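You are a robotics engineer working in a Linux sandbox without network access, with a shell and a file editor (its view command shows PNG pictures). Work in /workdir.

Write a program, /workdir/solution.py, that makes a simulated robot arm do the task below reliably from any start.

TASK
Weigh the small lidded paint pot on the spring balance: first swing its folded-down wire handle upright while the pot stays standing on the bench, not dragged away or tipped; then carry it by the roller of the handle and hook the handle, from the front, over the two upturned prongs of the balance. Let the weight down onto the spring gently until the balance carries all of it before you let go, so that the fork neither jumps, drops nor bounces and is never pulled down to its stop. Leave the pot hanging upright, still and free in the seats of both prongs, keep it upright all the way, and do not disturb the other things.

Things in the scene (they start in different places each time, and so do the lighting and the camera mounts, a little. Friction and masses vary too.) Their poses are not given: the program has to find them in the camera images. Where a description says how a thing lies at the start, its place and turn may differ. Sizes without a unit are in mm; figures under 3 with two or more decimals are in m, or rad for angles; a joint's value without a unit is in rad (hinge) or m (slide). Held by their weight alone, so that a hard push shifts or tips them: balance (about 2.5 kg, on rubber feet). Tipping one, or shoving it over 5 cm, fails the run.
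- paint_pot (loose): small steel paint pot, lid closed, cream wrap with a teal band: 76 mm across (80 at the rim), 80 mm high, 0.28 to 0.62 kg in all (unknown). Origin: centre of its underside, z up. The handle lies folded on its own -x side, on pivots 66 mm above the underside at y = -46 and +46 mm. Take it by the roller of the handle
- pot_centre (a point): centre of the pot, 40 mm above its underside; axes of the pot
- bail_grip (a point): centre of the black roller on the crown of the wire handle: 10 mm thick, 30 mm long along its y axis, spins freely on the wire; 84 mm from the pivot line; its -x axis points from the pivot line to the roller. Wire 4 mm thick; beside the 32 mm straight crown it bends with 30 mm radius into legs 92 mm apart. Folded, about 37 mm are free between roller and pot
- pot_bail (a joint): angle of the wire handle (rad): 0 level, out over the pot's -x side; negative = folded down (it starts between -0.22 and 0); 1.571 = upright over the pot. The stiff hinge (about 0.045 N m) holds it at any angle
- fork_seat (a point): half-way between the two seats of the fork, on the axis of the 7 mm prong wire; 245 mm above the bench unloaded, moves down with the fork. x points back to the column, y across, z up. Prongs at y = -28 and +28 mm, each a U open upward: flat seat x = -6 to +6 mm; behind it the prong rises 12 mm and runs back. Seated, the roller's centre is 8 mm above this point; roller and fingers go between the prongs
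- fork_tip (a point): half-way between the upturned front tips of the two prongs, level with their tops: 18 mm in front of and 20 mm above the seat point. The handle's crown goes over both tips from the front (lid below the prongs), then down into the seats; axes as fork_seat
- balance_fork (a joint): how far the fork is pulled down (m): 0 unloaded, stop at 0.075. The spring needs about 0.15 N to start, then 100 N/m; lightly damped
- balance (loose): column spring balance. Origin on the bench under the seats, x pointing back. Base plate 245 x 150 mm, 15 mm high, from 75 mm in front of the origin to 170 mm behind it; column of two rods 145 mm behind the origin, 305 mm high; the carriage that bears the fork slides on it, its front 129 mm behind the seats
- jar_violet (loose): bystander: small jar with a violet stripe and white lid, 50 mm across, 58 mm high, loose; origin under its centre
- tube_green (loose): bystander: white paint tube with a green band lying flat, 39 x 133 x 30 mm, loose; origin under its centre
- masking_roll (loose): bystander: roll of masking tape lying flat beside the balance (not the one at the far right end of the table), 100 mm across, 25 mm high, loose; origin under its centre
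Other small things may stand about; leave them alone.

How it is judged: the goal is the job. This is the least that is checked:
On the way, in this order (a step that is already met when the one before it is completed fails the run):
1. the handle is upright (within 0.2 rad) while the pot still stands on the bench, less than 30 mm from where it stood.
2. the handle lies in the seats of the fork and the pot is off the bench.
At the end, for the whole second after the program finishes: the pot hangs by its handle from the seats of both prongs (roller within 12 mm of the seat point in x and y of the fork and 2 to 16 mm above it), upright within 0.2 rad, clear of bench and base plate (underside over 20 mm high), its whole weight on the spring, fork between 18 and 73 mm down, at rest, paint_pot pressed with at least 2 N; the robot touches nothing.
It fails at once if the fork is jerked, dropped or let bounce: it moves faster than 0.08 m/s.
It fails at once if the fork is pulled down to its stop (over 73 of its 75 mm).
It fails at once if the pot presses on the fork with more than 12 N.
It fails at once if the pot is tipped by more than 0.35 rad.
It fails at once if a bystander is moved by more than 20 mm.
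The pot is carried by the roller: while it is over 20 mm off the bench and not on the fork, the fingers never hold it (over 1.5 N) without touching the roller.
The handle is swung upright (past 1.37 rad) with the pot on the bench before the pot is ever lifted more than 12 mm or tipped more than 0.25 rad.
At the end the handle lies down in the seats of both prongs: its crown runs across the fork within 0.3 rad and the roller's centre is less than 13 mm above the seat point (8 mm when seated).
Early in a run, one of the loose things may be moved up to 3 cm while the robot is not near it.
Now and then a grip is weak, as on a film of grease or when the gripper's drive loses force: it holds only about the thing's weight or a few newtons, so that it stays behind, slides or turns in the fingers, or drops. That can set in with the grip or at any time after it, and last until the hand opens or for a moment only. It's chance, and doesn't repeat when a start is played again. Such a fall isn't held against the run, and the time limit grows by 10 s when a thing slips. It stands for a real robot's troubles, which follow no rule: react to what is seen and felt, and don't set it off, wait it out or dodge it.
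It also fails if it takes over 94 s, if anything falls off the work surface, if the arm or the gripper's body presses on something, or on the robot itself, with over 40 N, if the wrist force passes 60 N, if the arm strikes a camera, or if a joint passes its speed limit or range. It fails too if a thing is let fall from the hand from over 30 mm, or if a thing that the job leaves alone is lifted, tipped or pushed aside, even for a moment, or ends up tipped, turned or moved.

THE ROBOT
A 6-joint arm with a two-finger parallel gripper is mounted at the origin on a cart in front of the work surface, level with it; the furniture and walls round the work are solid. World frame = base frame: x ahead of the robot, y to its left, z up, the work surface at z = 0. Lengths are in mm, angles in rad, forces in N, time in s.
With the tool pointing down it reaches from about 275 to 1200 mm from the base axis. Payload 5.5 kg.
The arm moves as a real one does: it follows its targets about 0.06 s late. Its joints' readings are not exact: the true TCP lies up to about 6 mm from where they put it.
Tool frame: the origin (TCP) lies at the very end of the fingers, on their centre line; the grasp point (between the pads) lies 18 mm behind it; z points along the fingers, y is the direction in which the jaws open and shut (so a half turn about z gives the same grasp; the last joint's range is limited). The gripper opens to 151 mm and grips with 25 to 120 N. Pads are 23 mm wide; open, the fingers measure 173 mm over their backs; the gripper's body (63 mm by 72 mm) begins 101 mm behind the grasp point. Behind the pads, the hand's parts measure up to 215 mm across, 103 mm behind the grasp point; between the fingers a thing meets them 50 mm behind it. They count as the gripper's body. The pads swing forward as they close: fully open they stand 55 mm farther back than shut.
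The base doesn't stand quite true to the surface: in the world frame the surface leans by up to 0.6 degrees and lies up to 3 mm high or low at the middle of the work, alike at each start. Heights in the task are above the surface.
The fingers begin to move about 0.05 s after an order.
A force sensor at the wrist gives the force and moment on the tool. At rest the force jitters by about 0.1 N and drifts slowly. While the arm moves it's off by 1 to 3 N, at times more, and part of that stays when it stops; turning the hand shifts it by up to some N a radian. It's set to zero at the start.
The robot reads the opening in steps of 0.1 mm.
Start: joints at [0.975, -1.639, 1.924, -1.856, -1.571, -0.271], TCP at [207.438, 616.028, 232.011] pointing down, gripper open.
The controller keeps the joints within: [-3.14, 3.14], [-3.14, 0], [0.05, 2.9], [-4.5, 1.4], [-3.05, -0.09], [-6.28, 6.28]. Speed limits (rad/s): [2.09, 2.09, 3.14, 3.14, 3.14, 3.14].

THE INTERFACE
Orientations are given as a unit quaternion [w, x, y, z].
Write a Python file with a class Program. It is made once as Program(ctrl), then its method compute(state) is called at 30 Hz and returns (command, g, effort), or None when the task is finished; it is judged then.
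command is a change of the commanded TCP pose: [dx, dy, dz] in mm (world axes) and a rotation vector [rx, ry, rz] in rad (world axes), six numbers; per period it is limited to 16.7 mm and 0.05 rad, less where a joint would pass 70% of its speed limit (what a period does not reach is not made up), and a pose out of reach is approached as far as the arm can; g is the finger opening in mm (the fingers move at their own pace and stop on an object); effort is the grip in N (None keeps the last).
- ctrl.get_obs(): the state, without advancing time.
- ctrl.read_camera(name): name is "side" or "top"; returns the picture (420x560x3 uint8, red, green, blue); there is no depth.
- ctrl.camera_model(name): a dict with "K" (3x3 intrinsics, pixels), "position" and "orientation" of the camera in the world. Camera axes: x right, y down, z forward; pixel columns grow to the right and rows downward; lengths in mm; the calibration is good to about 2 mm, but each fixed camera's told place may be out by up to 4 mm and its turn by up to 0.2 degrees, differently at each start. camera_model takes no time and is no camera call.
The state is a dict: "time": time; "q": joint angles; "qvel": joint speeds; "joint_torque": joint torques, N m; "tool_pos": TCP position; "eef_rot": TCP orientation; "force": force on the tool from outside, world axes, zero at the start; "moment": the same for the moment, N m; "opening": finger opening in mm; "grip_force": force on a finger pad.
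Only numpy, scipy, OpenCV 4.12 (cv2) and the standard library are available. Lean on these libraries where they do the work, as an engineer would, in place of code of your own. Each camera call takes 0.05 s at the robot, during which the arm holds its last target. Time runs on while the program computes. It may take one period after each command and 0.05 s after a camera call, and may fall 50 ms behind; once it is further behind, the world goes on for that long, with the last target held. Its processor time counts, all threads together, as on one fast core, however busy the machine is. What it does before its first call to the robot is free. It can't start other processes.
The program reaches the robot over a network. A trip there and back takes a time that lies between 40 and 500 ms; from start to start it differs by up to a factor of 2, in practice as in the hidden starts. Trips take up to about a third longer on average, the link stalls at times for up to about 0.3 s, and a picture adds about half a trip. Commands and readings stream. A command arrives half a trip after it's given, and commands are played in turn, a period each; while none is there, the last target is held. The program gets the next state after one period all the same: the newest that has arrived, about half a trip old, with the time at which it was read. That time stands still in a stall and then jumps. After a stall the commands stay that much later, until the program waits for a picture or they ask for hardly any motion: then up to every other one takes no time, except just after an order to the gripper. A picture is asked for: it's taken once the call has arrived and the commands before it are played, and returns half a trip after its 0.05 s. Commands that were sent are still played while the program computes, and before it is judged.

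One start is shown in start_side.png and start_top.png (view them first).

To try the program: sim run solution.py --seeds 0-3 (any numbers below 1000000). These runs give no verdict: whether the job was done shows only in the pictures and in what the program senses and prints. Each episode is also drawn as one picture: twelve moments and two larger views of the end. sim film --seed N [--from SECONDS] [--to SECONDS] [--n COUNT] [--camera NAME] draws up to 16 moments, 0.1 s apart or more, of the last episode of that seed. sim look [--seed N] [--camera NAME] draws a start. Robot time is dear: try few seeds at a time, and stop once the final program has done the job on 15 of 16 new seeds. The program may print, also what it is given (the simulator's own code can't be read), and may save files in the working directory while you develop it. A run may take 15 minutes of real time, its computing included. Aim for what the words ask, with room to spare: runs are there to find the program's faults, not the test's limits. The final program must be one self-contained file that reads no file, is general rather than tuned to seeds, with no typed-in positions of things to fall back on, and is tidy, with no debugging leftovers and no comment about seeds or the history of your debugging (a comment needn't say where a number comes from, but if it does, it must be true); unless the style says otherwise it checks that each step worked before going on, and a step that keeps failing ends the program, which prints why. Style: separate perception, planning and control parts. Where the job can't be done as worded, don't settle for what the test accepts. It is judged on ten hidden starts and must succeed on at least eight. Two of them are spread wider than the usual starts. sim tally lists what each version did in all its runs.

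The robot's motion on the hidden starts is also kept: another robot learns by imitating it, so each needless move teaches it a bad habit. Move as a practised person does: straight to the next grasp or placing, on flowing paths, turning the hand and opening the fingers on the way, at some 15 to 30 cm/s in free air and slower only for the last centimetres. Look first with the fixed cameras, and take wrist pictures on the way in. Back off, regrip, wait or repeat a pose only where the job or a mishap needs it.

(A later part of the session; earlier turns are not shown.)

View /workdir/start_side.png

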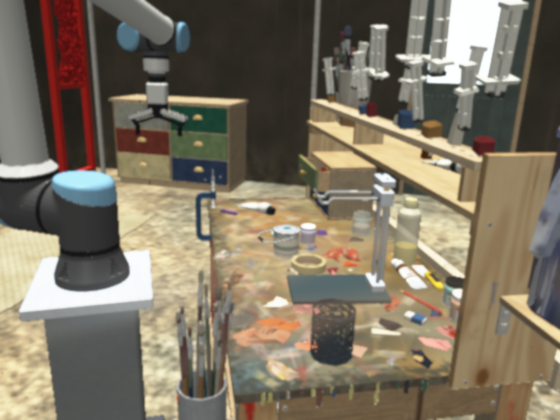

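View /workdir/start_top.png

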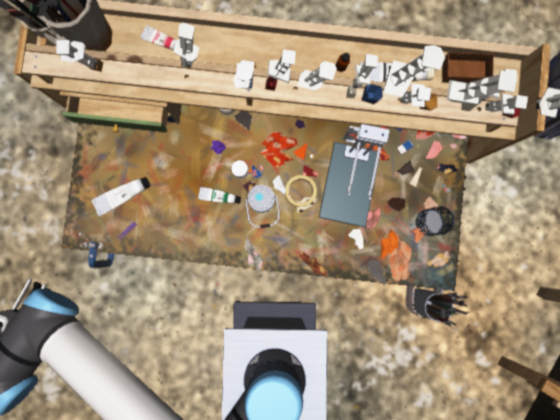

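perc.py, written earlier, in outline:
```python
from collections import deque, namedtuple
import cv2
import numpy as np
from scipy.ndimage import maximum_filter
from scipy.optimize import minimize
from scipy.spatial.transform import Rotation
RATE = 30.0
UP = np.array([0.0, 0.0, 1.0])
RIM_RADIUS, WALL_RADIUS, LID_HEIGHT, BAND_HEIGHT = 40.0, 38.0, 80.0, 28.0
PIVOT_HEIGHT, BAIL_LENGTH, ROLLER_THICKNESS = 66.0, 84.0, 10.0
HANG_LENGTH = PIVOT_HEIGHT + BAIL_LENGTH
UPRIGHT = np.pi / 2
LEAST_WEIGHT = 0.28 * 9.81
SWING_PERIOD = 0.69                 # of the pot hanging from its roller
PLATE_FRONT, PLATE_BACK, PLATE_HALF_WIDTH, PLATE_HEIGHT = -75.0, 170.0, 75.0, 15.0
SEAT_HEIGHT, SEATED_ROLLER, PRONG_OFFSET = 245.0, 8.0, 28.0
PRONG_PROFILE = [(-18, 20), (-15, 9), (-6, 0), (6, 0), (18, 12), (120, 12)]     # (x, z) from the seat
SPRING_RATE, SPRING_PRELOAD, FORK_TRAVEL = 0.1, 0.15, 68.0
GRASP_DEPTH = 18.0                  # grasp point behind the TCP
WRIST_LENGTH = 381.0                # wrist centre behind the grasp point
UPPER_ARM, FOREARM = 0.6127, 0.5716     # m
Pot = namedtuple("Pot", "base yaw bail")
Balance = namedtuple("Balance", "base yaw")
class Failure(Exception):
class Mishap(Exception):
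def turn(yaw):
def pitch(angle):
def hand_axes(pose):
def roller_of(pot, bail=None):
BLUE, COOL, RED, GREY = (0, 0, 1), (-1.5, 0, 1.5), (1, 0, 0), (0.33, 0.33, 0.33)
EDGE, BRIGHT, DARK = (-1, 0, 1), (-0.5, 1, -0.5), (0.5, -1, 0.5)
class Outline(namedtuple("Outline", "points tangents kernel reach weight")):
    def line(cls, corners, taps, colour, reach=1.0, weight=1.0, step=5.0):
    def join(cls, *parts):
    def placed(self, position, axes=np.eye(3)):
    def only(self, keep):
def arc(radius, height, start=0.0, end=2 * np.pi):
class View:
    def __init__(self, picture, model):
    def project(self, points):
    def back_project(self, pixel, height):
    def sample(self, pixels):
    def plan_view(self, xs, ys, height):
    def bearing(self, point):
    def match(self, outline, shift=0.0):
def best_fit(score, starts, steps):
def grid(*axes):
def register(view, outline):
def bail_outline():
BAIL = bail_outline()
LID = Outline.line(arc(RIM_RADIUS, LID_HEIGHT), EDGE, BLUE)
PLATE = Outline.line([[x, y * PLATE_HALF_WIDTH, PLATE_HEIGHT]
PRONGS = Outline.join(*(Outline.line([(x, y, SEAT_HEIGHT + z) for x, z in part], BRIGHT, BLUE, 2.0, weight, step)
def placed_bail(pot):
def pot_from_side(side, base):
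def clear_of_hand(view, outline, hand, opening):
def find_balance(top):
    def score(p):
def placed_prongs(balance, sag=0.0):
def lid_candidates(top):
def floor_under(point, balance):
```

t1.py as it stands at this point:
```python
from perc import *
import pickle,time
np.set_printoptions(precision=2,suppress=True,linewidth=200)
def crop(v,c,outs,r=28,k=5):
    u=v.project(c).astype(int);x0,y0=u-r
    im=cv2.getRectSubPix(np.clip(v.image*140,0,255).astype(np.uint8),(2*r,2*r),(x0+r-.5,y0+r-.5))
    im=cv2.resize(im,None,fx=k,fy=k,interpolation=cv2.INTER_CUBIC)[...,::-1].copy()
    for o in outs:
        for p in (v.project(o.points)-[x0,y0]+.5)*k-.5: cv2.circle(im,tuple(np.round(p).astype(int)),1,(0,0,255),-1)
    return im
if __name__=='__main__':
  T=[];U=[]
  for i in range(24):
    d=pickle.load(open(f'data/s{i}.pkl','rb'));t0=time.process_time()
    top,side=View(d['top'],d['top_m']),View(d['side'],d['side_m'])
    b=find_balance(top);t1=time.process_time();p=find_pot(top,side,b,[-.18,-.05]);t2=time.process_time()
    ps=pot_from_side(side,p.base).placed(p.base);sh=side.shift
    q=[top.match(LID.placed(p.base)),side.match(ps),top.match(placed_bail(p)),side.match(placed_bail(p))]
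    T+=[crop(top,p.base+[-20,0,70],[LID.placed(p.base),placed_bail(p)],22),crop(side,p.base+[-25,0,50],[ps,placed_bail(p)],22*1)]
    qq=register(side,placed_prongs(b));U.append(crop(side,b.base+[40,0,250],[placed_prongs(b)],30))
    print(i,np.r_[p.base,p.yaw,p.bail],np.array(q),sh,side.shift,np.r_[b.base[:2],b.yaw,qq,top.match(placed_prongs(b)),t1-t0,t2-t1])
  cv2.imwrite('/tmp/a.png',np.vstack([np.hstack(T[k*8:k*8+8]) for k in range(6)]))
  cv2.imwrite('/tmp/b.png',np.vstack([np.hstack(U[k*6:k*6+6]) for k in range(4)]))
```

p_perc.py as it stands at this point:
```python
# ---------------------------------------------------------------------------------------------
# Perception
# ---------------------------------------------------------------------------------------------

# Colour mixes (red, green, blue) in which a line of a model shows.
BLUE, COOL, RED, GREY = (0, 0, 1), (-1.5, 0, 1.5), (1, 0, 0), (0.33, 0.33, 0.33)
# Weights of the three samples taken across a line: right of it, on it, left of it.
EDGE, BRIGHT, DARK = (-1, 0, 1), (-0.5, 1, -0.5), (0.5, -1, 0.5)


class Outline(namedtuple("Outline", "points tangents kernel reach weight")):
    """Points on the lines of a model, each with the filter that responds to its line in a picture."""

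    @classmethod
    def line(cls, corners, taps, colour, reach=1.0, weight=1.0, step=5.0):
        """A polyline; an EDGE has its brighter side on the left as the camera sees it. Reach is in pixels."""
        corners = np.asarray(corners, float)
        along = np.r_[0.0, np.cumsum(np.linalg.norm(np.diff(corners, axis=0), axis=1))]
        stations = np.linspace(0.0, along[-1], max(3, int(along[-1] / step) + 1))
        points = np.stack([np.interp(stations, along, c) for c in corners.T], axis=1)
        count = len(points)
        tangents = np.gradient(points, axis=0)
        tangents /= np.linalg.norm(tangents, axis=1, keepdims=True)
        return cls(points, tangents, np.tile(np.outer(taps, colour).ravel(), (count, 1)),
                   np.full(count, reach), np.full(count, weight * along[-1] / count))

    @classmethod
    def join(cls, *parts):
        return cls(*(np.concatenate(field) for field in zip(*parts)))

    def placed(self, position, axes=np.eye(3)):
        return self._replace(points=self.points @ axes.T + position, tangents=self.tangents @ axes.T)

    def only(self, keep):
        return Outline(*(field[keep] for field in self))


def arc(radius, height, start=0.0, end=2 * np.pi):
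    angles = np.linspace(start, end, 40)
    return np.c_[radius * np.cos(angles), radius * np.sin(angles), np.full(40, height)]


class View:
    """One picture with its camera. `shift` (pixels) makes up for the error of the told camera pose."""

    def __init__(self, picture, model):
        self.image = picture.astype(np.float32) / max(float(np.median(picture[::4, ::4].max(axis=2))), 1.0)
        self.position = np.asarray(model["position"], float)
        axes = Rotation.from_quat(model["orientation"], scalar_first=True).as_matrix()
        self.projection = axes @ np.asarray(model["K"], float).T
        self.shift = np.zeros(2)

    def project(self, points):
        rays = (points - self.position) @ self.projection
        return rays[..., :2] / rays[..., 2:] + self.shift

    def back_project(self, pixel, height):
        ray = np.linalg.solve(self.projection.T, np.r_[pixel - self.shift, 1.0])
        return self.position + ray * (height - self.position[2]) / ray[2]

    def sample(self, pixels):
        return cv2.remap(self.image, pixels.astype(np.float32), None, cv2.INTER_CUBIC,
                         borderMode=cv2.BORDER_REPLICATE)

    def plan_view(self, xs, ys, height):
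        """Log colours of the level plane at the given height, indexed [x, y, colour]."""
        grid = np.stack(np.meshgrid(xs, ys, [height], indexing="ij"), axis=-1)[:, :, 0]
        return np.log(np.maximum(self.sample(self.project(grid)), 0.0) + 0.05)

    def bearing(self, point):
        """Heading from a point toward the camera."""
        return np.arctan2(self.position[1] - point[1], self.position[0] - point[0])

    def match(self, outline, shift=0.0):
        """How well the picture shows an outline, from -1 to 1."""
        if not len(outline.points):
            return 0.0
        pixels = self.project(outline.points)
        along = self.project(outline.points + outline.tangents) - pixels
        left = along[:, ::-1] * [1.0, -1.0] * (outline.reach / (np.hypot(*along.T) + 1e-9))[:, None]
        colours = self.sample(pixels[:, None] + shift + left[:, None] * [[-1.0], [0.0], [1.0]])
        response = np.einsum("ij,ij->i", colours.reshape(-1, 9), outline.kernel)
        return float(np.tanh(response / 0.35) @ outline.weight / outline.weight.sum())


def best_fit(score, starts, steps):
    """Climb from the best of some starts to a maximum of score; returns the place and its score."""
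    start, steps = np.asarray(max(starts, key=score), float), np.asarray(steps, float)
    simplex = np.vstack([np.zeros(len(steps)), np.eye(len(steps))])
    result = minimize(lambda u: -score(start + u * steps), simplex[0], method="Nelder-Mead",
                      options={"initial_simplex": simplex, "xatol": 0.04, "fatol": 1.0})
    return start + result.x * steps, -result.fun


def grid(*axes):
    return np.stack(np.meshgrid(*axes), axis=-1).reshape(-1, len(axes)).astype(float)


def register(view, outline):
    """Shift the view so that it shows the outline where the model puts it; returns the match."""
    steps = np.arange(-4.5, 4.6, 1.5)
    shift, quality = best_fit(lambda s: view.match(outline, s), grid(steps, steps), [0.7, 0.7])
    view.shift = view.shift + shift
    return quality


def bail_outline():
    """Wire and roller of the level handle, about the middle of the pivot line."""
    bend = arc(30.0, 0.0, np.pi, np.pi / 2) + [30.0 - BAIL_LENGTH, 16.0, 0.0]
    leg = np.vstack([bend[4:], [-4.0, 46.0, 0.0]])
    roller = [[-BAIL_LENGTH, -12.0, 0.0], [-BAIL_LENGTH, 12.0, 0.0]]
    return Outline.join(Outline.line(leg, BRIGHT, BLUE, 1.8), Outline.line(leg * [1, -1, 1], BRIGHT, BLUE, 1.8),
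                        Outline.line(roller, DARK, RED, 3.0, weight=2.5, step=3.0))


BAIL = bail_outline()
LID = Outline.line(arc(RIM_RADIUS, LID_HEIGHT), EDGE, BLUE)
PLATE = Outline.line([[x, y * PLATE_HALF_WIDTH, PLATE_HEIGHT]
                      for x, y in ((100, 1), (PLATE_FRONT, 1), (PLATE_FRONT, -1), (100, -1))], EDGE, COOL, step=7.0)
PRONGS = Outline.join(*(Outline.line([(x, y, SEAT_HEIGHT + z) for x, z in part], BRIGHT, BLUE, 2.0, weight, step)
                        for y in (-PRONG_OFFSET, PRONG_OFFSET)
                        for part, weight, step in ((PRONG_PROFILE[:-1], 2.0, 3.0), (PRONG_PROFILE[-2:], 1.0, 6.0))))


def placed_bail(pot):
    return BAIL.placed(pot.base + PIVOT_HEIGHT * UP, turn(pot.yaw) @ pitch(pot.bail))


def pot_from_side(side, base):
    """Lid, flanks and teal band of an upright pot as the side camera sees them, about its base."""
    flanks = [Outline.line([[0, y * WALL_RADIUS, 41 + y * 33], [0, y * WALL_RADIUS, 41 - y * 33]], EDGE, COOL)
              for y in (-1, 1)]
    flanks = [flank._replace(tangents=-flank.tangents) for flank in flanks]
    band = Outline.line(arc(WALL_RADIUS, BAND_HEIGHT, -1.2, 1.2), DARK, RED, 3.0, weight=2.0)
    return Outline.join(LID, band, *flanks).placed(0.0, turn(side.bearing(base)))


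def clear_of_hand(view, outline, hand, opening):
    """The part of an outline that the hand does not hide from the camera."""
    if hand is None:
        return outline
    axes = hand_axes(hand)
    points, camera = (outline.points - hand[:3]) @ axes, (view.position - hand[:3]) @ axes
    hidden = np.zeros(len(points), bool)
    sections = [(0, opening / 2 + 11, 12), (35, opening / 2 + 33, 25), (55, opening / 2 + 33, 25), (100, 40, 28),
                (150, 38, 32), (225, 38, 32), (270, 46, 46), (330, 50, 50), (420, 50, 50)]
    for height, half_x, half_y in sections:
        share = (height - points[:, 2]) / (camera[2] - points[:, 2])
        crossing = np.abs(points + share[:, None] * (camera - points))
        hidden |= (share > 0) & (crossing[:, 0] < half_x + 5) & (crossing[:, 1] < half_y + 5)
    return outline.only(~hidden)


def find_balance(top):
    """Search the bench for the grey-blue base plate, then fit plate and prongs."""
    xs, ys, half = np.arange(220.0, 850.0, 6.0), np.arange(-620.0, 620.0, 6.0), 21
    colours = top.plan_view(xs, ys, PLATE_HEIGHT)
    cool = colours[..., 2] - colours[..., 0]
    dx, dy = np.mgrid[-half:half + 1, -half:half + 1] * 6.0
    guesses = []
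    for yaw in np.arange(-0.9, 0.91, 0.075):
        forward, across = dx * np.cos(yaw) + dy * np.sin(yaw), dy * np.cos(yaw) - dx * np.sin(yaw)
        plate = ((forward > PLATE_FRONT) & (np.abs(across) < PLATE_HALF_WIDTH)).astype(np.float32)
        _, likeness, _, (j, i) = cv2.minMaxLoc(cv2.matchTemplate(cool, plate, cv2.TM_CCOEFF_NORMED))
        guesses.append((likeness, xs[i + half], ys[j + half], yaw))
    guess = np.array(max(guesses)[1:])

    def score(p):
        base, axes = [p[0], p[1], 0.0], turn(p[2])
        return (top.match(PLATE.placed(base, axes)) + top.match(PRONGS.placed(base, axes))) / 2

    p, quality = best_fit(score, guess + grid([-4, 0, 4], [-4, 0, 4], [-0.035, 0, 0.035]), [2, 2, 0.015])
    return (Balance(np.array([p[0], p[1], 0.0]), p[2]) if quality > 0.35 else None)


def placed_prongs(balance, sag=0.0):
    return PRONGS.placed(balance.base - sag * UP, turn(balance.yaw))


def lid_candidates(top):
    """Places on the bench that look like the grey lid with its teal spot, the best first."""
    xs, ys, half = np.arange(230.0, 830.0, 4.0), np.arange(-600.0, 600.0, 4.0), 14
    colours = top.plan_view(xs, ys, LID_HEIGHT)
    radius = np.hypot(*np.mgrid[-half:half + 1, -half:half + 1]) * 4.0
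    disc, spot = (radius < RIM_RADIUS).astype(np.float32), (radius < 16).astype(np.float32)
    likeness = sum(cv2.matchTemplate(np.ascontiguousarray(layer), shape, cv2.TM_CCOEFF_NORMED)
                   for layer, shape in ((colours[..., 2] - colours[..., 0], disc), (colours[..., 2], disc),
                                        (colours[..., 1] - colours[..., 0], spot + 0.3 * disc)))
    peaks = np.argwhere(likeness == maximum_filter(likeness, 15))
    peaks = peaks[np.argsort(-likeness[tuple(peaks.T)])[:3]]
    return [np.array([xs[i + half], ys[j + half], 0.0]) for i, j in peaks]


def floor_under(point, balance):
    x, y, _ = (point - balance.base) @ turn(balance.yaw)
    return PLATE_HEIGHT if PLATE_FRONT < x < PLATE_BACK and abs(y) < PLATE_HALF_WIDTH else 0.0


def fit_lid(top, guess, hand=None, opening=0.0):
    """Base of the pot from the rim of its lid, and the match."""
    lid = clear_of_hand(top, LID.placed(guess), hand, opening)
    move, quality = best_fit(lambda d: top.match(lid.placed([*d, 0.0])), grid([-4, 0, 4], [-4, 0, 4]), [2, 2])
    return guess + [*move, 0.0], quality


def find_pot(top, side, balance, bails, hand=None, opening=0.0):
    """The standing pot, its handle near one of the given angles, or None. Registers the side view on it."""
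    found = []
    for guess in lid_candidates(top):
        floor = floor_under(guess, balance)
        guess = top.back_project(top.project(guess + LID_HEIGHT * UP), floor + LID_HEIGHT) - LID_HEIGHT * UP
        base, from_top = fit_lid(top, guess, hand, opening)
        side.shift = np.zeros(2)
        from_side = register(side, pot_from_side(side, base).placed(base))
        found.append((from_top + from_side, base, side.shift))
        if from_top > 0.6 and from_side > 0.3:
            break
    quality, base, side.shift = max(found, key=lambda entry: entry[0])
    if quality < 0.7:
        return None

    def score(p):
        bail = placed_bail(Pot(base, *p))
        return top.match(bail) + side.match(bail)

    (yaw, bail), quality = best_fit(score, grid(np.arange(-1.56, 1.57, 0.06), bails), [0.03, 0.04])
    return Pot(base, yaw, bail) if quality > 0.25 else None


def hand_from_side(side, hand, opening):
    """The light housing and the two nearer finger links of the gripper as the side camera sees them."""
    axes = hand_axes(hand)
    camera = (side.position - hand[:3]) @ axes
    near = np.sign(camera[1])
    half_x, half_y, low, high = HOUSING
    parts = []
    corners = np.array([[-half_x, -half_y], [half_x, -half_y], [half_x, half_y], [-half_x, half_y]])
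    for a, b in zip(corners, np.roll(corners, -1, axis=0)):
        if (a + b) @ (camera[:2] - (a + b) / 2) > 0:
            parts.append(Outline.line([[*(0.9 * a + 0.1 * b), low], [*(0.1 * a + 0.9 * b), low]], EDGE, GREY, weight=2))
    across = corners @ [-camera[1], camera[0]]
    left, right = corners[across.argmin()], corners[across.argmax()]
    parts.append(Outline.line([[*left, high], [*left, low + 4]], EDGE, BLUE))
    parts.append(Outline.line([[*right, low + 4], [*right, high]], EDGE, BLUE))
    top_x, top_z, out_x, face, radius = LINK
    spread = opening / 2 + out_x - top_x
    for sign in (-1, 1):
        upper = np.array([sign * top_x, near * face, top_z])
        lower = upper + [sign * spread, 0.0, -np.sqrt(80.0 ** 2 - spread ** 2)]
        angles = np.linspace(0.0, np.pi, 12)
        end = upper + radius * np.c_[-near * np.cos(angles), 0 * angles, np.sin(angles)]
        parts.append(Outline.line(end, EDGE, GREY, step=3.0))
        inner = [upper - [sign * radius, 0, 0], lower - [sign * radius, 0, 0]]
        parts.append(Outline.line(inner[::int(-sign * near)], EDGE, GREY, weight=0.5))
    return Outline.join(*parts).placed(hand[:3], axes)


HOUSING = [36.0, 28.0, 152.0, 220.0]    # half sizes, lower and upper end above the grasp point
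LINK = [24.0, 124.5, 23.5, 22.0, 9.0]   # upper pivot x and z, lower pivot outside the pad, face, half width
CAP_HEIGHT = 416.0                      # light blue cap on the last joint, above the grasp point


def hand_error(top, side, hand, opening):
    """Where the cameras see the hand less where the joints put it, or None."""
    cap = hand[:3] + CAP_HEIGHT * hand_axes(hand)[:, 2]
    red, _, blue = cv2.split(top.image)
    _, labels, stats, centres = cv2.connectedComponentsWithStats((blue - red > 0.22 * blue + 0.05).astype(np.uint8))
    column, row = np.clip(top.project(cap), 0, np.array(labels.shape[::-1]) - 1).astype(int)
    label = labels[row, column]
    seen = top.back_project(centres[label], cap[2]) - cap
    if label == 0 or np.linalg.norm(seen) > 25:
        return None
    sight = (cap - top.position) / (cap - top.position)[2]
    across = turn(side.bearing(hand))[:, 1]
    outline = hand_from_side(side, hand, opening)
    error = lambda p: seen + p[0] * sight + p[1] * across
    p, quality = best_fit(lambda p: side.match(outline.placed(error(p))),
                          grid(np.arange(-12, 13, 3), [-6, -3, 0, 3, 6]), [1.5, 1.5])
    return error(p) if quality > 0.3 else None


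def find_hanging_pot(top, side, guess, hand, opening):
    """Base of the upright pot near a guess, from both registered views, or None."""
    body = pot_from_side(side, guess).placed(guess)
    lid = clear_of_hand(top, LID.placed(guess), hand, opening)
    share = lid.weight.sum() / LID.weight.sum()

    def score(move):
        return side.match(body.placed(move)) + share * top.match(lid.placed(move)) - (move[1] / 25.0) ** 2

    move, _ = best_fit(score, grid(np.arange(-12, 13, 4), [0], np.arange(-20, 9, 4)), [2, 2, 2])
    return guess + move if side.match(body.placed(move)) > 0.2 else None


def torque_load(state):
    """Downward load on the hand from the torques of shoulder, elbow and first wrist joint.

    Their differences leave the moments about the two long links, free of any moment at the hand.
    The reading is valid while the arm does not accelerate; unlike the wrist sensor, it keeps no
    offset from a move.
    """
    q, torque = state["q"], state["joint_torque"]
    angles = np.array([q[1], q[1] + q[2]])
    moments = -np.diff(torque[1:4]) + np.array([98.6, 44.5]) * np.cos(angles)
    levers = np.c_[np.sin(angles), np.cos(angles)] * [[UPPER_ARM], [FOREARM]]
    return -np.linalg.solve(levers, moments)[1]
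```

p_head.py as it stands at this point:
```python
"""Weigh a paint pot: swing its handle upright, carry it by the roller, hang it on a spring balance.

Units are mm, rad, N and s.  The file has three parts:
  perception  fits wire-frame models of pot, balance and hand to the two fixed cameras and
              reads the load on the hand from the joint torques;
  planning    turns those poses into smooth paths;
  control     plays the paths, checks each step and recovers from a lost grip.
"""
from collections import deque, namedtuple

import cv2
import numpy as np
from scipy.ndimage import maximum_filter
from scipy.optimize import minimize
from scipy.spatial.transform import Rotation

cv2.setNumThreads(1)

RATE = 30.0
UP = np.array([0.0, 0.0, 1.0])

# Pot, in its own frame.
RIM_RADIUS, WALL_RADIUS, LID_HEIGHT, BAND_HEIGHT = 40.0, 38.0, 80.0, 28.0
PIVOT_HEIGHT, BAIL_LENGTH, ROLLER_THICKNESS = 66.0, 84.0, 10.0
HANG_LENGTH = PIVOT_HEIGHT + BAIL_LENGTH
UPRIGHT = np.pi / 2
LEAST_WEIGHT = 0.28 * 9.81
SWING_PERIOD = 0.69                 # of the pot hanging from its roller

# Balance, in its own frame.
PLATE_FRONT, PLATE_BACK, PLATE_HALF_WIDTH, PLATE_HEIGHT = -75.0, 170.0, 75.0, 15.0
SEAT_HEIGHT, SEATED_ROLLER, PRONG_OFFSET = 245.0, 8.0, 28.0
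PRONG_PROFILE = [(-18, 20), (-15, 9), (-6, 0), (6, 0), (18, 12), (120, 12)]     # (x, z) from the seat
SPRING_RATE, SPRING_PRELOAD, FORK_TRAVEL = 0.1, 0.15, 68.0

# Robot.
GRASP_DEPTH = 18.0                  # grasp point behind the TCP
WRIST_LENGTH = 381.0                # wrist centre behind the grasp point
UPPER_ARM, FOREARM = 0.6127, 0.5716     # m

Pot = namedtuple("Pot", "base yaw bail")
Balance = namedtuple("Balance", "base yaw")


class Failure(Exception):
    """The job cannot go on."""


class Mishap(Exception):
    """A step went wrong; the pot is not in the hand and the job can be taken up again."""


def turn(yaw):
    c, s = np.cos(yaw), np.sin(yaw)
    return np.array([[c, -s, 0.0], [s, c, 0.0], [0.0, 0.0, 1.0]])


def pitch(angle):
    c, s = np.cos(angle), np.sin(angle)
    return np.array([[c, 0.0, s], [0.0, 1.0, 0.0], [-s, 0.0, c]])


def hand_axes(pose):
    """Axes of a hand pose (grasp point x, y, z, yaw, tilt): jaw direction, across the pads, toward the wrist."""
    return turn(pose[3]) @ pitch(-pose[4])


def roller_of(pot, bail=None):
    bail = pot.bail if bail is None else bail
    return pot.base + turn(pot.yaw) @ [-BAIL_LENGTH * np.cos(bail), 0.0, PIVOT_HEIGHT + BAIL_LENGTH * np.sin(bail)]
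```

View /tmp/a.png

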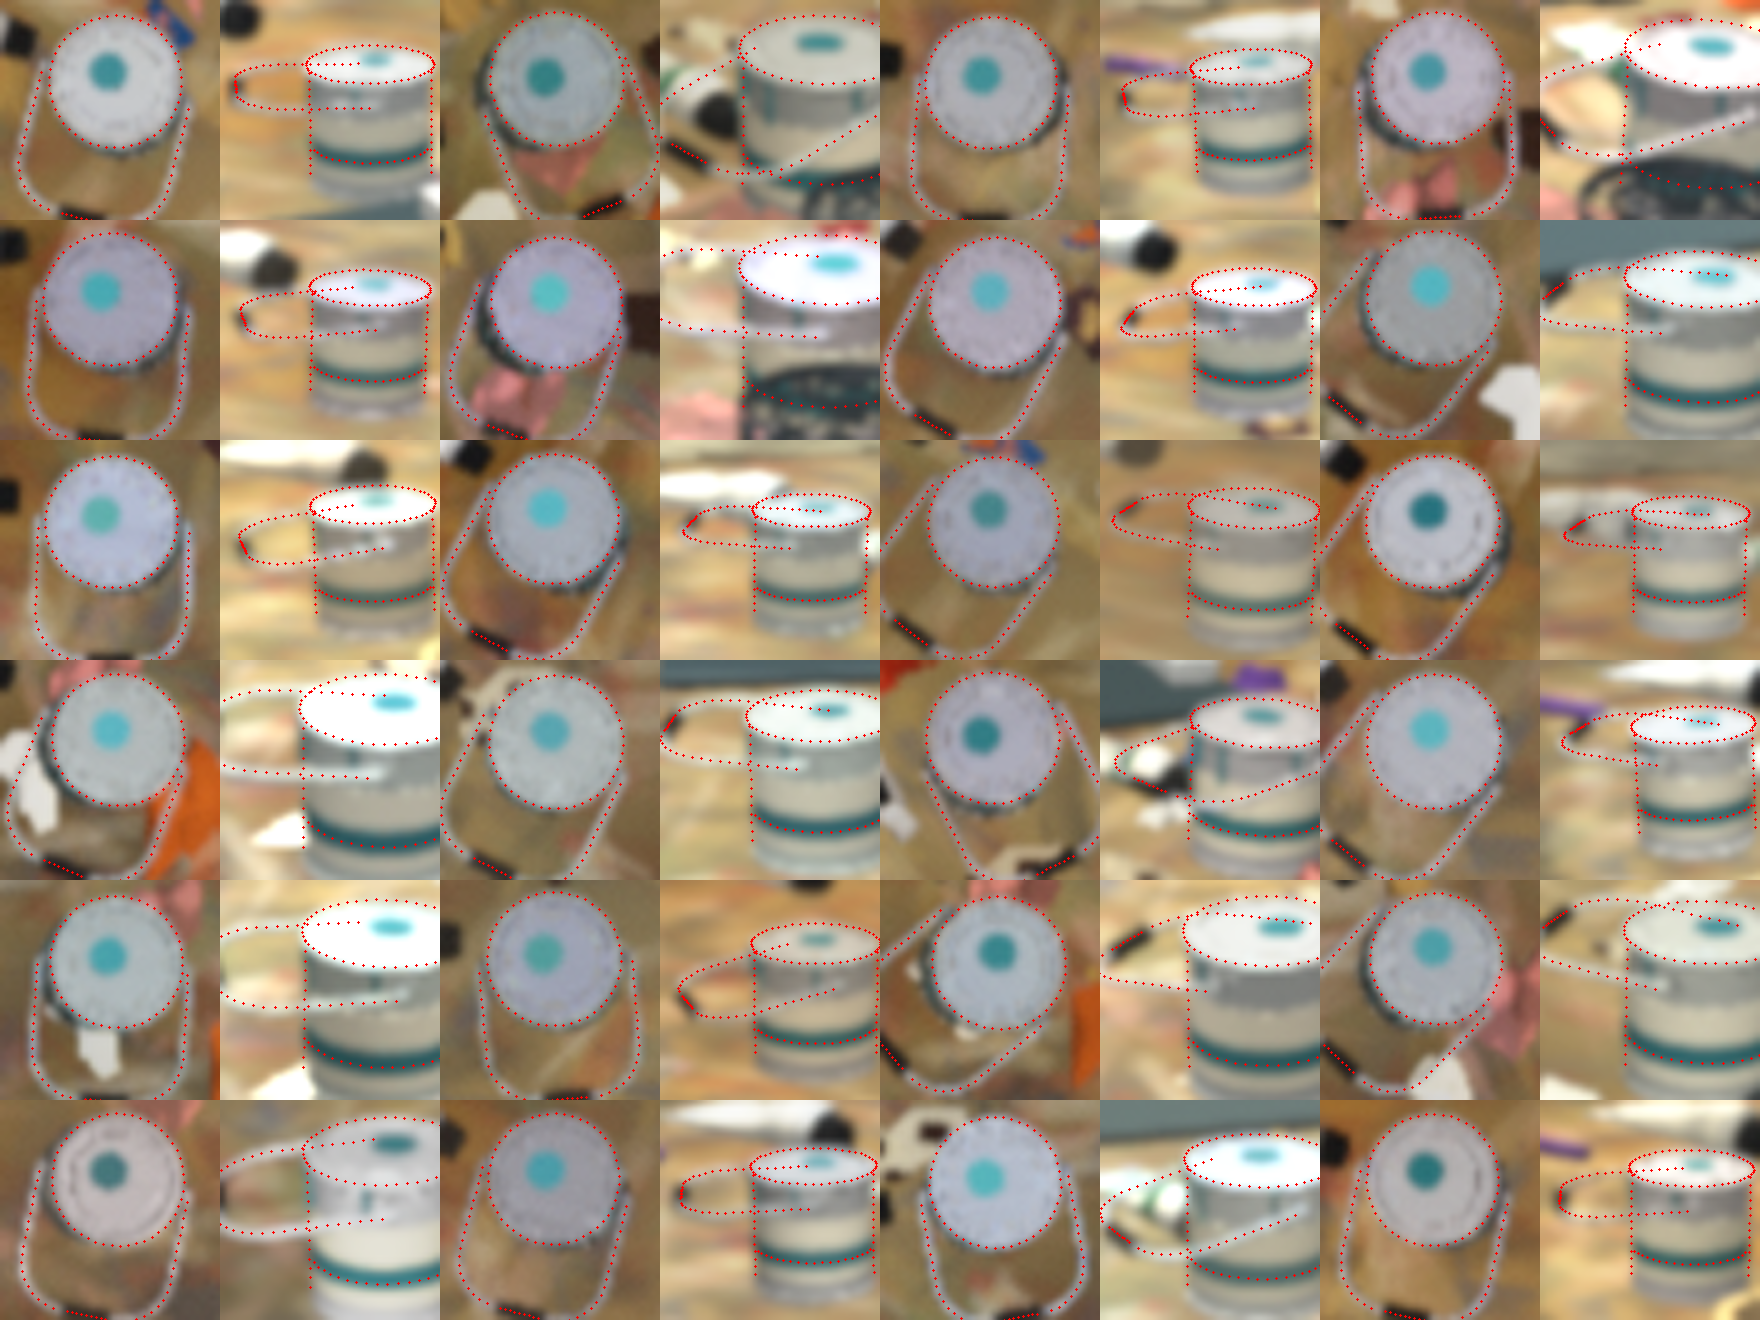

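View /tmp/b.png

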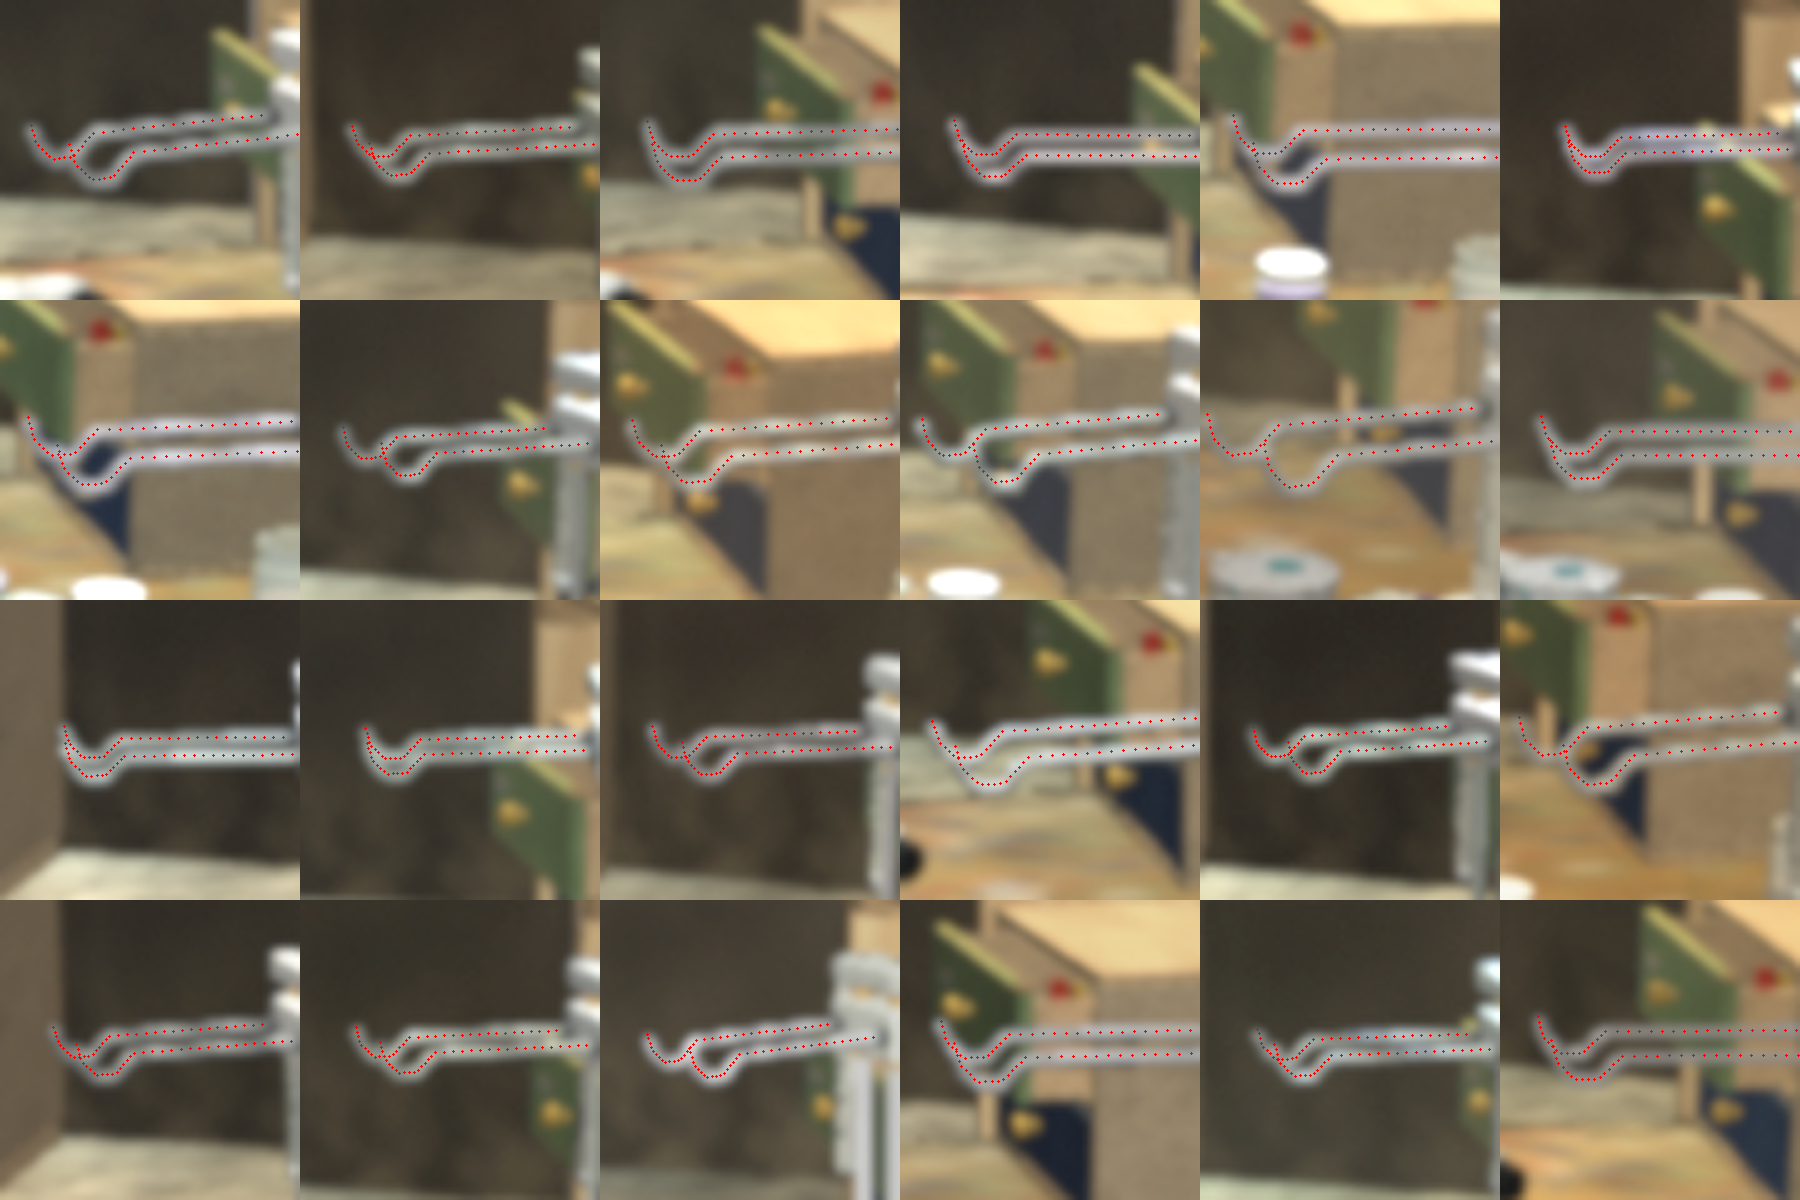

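```bash
cd /workdir; cat > t2.py <<'E'
import perc
from perc import *
from t1 import crop
import pickle
S=[]
for i in range(24):
    d=pickle.load(open(f'data/s{i}.pkl','rb'))
    top,side=View(d['top'],d['top_m']),View(d['side'],d['side_m'])
    b=find_balance(top);p=find_pot(top,side,b,[-.18,-.05]);s2=View(d['side'],d['side_m']);register(s2,placed_prongs(b));S.append((top,side,s2,b,p))
# height of each pot feature with the view registered on the handle only
R=[]
for top,side,s2,b,p in S:
    def sc(x):
        o=placed_bail(Pot(p.base+[0,0,x[0]],p.yaw,x[1]));return side.match(o)
    x,q=best_fit(sc,[[0,p.bail],[3,p.bail-.04]],[1,.02])
    l,_=best_fit(lambda u:side.match(Outline.line(arc(u[1],u[0]),EDGE,BLUE).placed(p.base)),[[80,40]],[1,1])
    bd,_=best_fit(lambda u:side.match(Outline.line(arc(38,u[0],-1.2,1.2),DARK,RED,3).placed(p.base,turn(side.bearing(p.base)))),[[28]],[1])
    r,_=best_fit(lambda u:top.match(Outline.line(arc(u[0],80),EDGE,BLUE).placed(p.base)),[[40]],[1])
    R.append([*x,*l,*bd,*r])
R=np.array(R);print(np.median(R,0),R.std(0),np.sort(R[:,1]))
def prong(u):
    pr=[(u[0],u[1]),(u[2],u[3]),(-6,0),(6,0),(u[4],12),(120,12)]
    return Outline.join(*(Outline.line([(x, y, SEAT_HEIGHT + z) for x, z in part], BRIGHT, BLUE, 2.0, weight, step) for y in (-28,28) for part, weight, step in ((pr[:-1], 2.0, 1.0), (pr[-2:], 1.0, 6.0))))
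def f(u):
    o=prong([-18,20,*u[:3]]);return np.mean([s2.match(o.placed(b.base+turn(b.yaw)@[u[3],0,u[4]],turn(b.yaw))) for _,_,s2,b,_ in S])
print(best_fit(f,[[-15,9,18,0,0]],[1,1,1,1,1]))
d=pickle.load(open('data/h.pkl','rb'));H=[]
for st,p,g,si,to in d['pics'][1:]:
    if g==70: continue
    h=p.copy();h[:3]+=18*hand_axes(h)[:,2];H.append((View(si,d['side']),h,g))
E=[np.zeros(3) for _ in H]
for it in range(3):
    for k,(v,h,g) in enumerate(H):
        o=hand_from_side(v,h,g);u,q=best_fit(lambda u:v.match(o.placed([u[0],0,u[1]])),grid(np.arange(-8,9,2),np.arange(-8,9,2)),[1,1]);E[k]=np.array([u[0],0,u[1]]);print(np.round([*u,q],2),end='')
    def f(u):
        perc.HOUSING[:3]=u[:3];perc.LINK[:]=[u[3],124.5,*u[4:]]
        return np.mean([v.match(hand_from_side(v,h,g).placed(e)) for (v,h,g),e in zip(H,E)])
    u,q=best_fit(f,[[*HOUSING[:3],LINK[0],*LINK[2:]]],[1]*7);f(u);print('\n',u,q)
cv2.imwrite('/tmp/a.png',np.vstack([np.hstack([cv2.resize(crop(v,h[:3]+hand_axes(h)[:,2]*100+e,[hand_from_side(v,h,g).placed(e)],r=int(135*490/np.linalg.norm(h[:3]-v.position)),k=6),(480,480)) for (v,h,g),e in list(zip(H,E))[k:k+4]]) for k in (0,4)]))
E
python3 t2.py
```

View /tmp/a.png

```text
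[ 2.96 -0.08 78.96 40.81 29.81 40.  ] [1.58 0.08 0.38 0.79 0.9  0.31] [-0.23 -0.23 -0.22 -0.21 -0.21 -0.2  -0.13 -0.13 -0.13 -0.13 -0.1  -0.08 -0.08 -0.08 -0.04 -0.04 -0.04 -0.03 -0.03 -0.02 -0.01 -0.01 -0.01  0.  ]
(array([-11.21,   5.84,  19.57,  -0.8 ,   0.05]), np.float64(0.7179707987448399))
[ 3.07 -1.18  0.83][ 1.86 -2.34  0.77][ 0.38 -1.36  0.83][-2.91 -2.87  0.64][-1.96 -4.92  0.52][-2.25 -5.    0.54][-1.91 -4.92  0.53][ 6.44 -5.12  0.5 ]
 [ 30.68  28.19 151.97  24.17  24.91  22.8    9.92] 0.7427065351559193
[ 2.3  -2.28  0.83][ 0.87 -2.82  0.81][ 0.66 -2.73  0.79][-1.73 -2.96  0.73][-1.86 -5.    0.78][-1.97 -4.98  0.79][-1.89 -4.93  0.78][ 4.11 -4.98  0.57]
 [ 31.78  25.6  151.99  24.01  25.65  22.93  10.22] 0.7721606519643847
[ 2.42 -2.09  0.85][ 1.02 -2.87  0.82][ 0.35 -2.62  0.82][-0.92 -2.9   0.74][-1.83 -5.03  0.79][-1.97 -5.08  0.79][-1.84 -5.01  0.79][ 3.21 -4.97  0.63]
 [ 32.41  24.22 152.09  24.22  25.54  22.42  10.21] 0.7820704354959677
```

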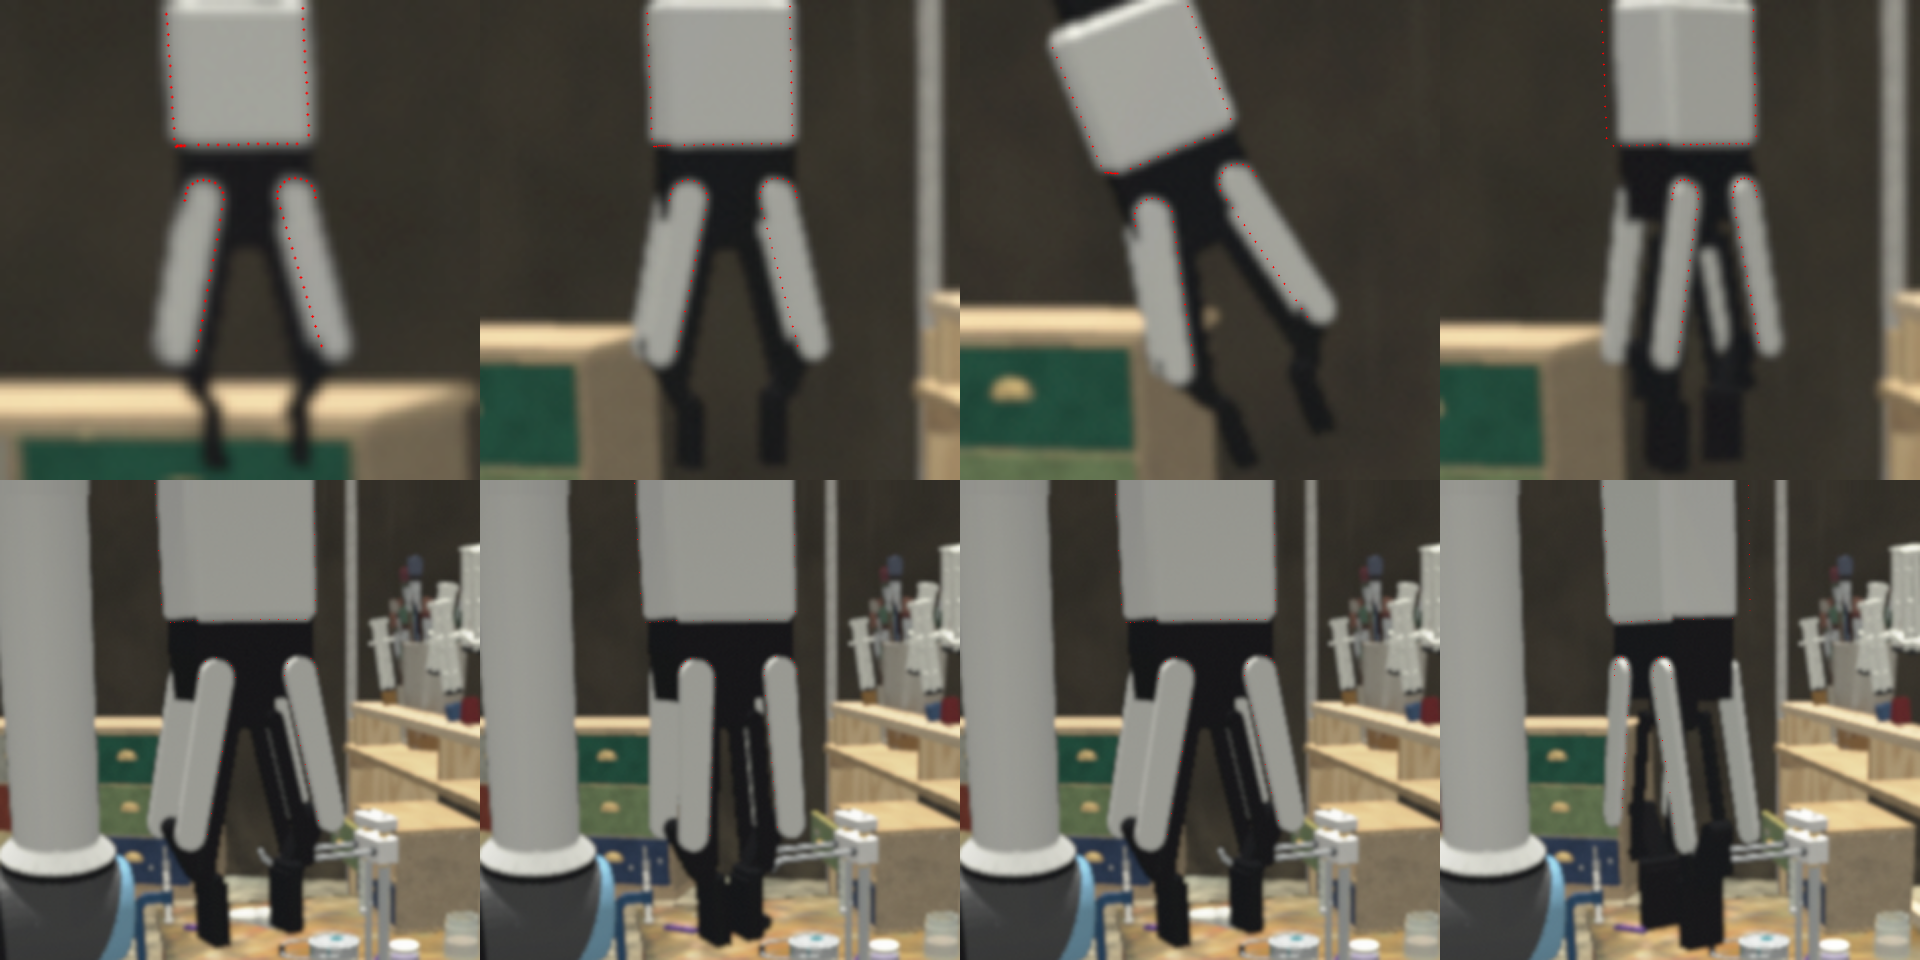

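```bash
cd /workdir; python3 - <<'E'
s=open('p_perc.py').read()
a=s.index("    half_x, half_y, low, high = HOUSING");b=s.index("    top_x, top_z, out_x")
s=s[:a]+'''    half_x, half_y, low, rounding, high = HOUSING
    corners = np.array([[-1, -1], [1, -1], [1, 1], [-1, 1]]) * [half_x - rounding, half_y - rounding]
    across = np.array([-camera[1], camera[0]]) / np.hypot(*camera[:2])
    right = corners[np.argmax(corners @ across)] + rounding * across
    parts = [Outline.line([[*-right, high], [*-right, low + 4]], EDGE, BLUE),
             Outline.line([[*right, low + 4], [*right, high]], EDGE, BLUE),
             Outline.line([[near * x, near * half_y, low] for x in (27, -27)], EDGE, GREY, weight=2.0)]
'''+s[b:]
s=s.replace("HOUSING = [36.0, 28.0, 152.0, 220.0]    # half sizes, lower and upper end above the grasp point","HOUSING = [36.0, 28.0, 152.0, 10.0, 220.0]")
s=s.replace("[(-18","[(-18")
open('p_perc.py','w').write(s)
s=open('p_head.py').read()
s=s.replace("80.0, 28.0\n","77.0, 27.5\n").replace("[(-18, 20), (-15, 9), (-6, 0), (6, 0), (18, 12), (120, 12)]","[(-18, 20), (-12, 6), (-6, 0), (6, 0), (19, 12), (120, 12)]")
open('p_head.py','w').write(s)
s=open('t2.py').read()
s=s[:s.index('S=[]')]+s[s.index("d=pickle.load(open('data/h.pkl'"):]
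s=s.replace("perc.HOUSING[:3]=u[:3];perc.LINK[:]=[u[3],124.5,*u[4:]]","perc.HOUSING[:4]=u[:4];perc.LINK[:]=[u[4],124.5,*u[5:]]").replace("HOUSING[:3],L","HOUSING[:4],L").replace("[1]*7","[1]*8")
open('t3.py','w').write(s)
E
cat p_head.py p_perc.py > perc.py; python3 t3.py
```

```text
[ 1.86 -2.83  0.88][ 1.1  -3.38  0.85][-0.05 -2.3   0.87][-1.21 -3.29  0.71][-2.02 -5.44  0.67][-2.54 -5.55  0.7 ][-1.99 -5.41  0.67][ 3.51 -5.56  0.56]
 [ 34.1   27.44 151.58   9.23  24.26  25.6   22.92  10.33] 0.8013324596957478
[ 1.88 -2.88  0.87][ 1.04 -3.39  0.84][ 0.1  -2.04  0.85][ 0.17 -2.78  0.76][-1.81 -5.49  0.84][-1.92 -5.58  0.85][-1.81 -5.49  0.84][ 3.14 -5.36  0.63]
 [ 34.46  27.25 151.52  10.08  24.19  25.64  22.22  10.35] 0.8144445110122236
[ 1.97 -2.75  0.88][ 1.13 -3.3   0.84][ 0.1  -2.17  0.85][ 0.76 -2.67  0.78][-1.58 -5.42  0.85][-1.69 -5.45  0.86][-1.55 -5.44  0.85][ 2.69 -5.38  0.63]
 [ 35.12  26.6  151.47  10.99  24.24  25.51  21.66  10.26] 0.8223241225950646
```

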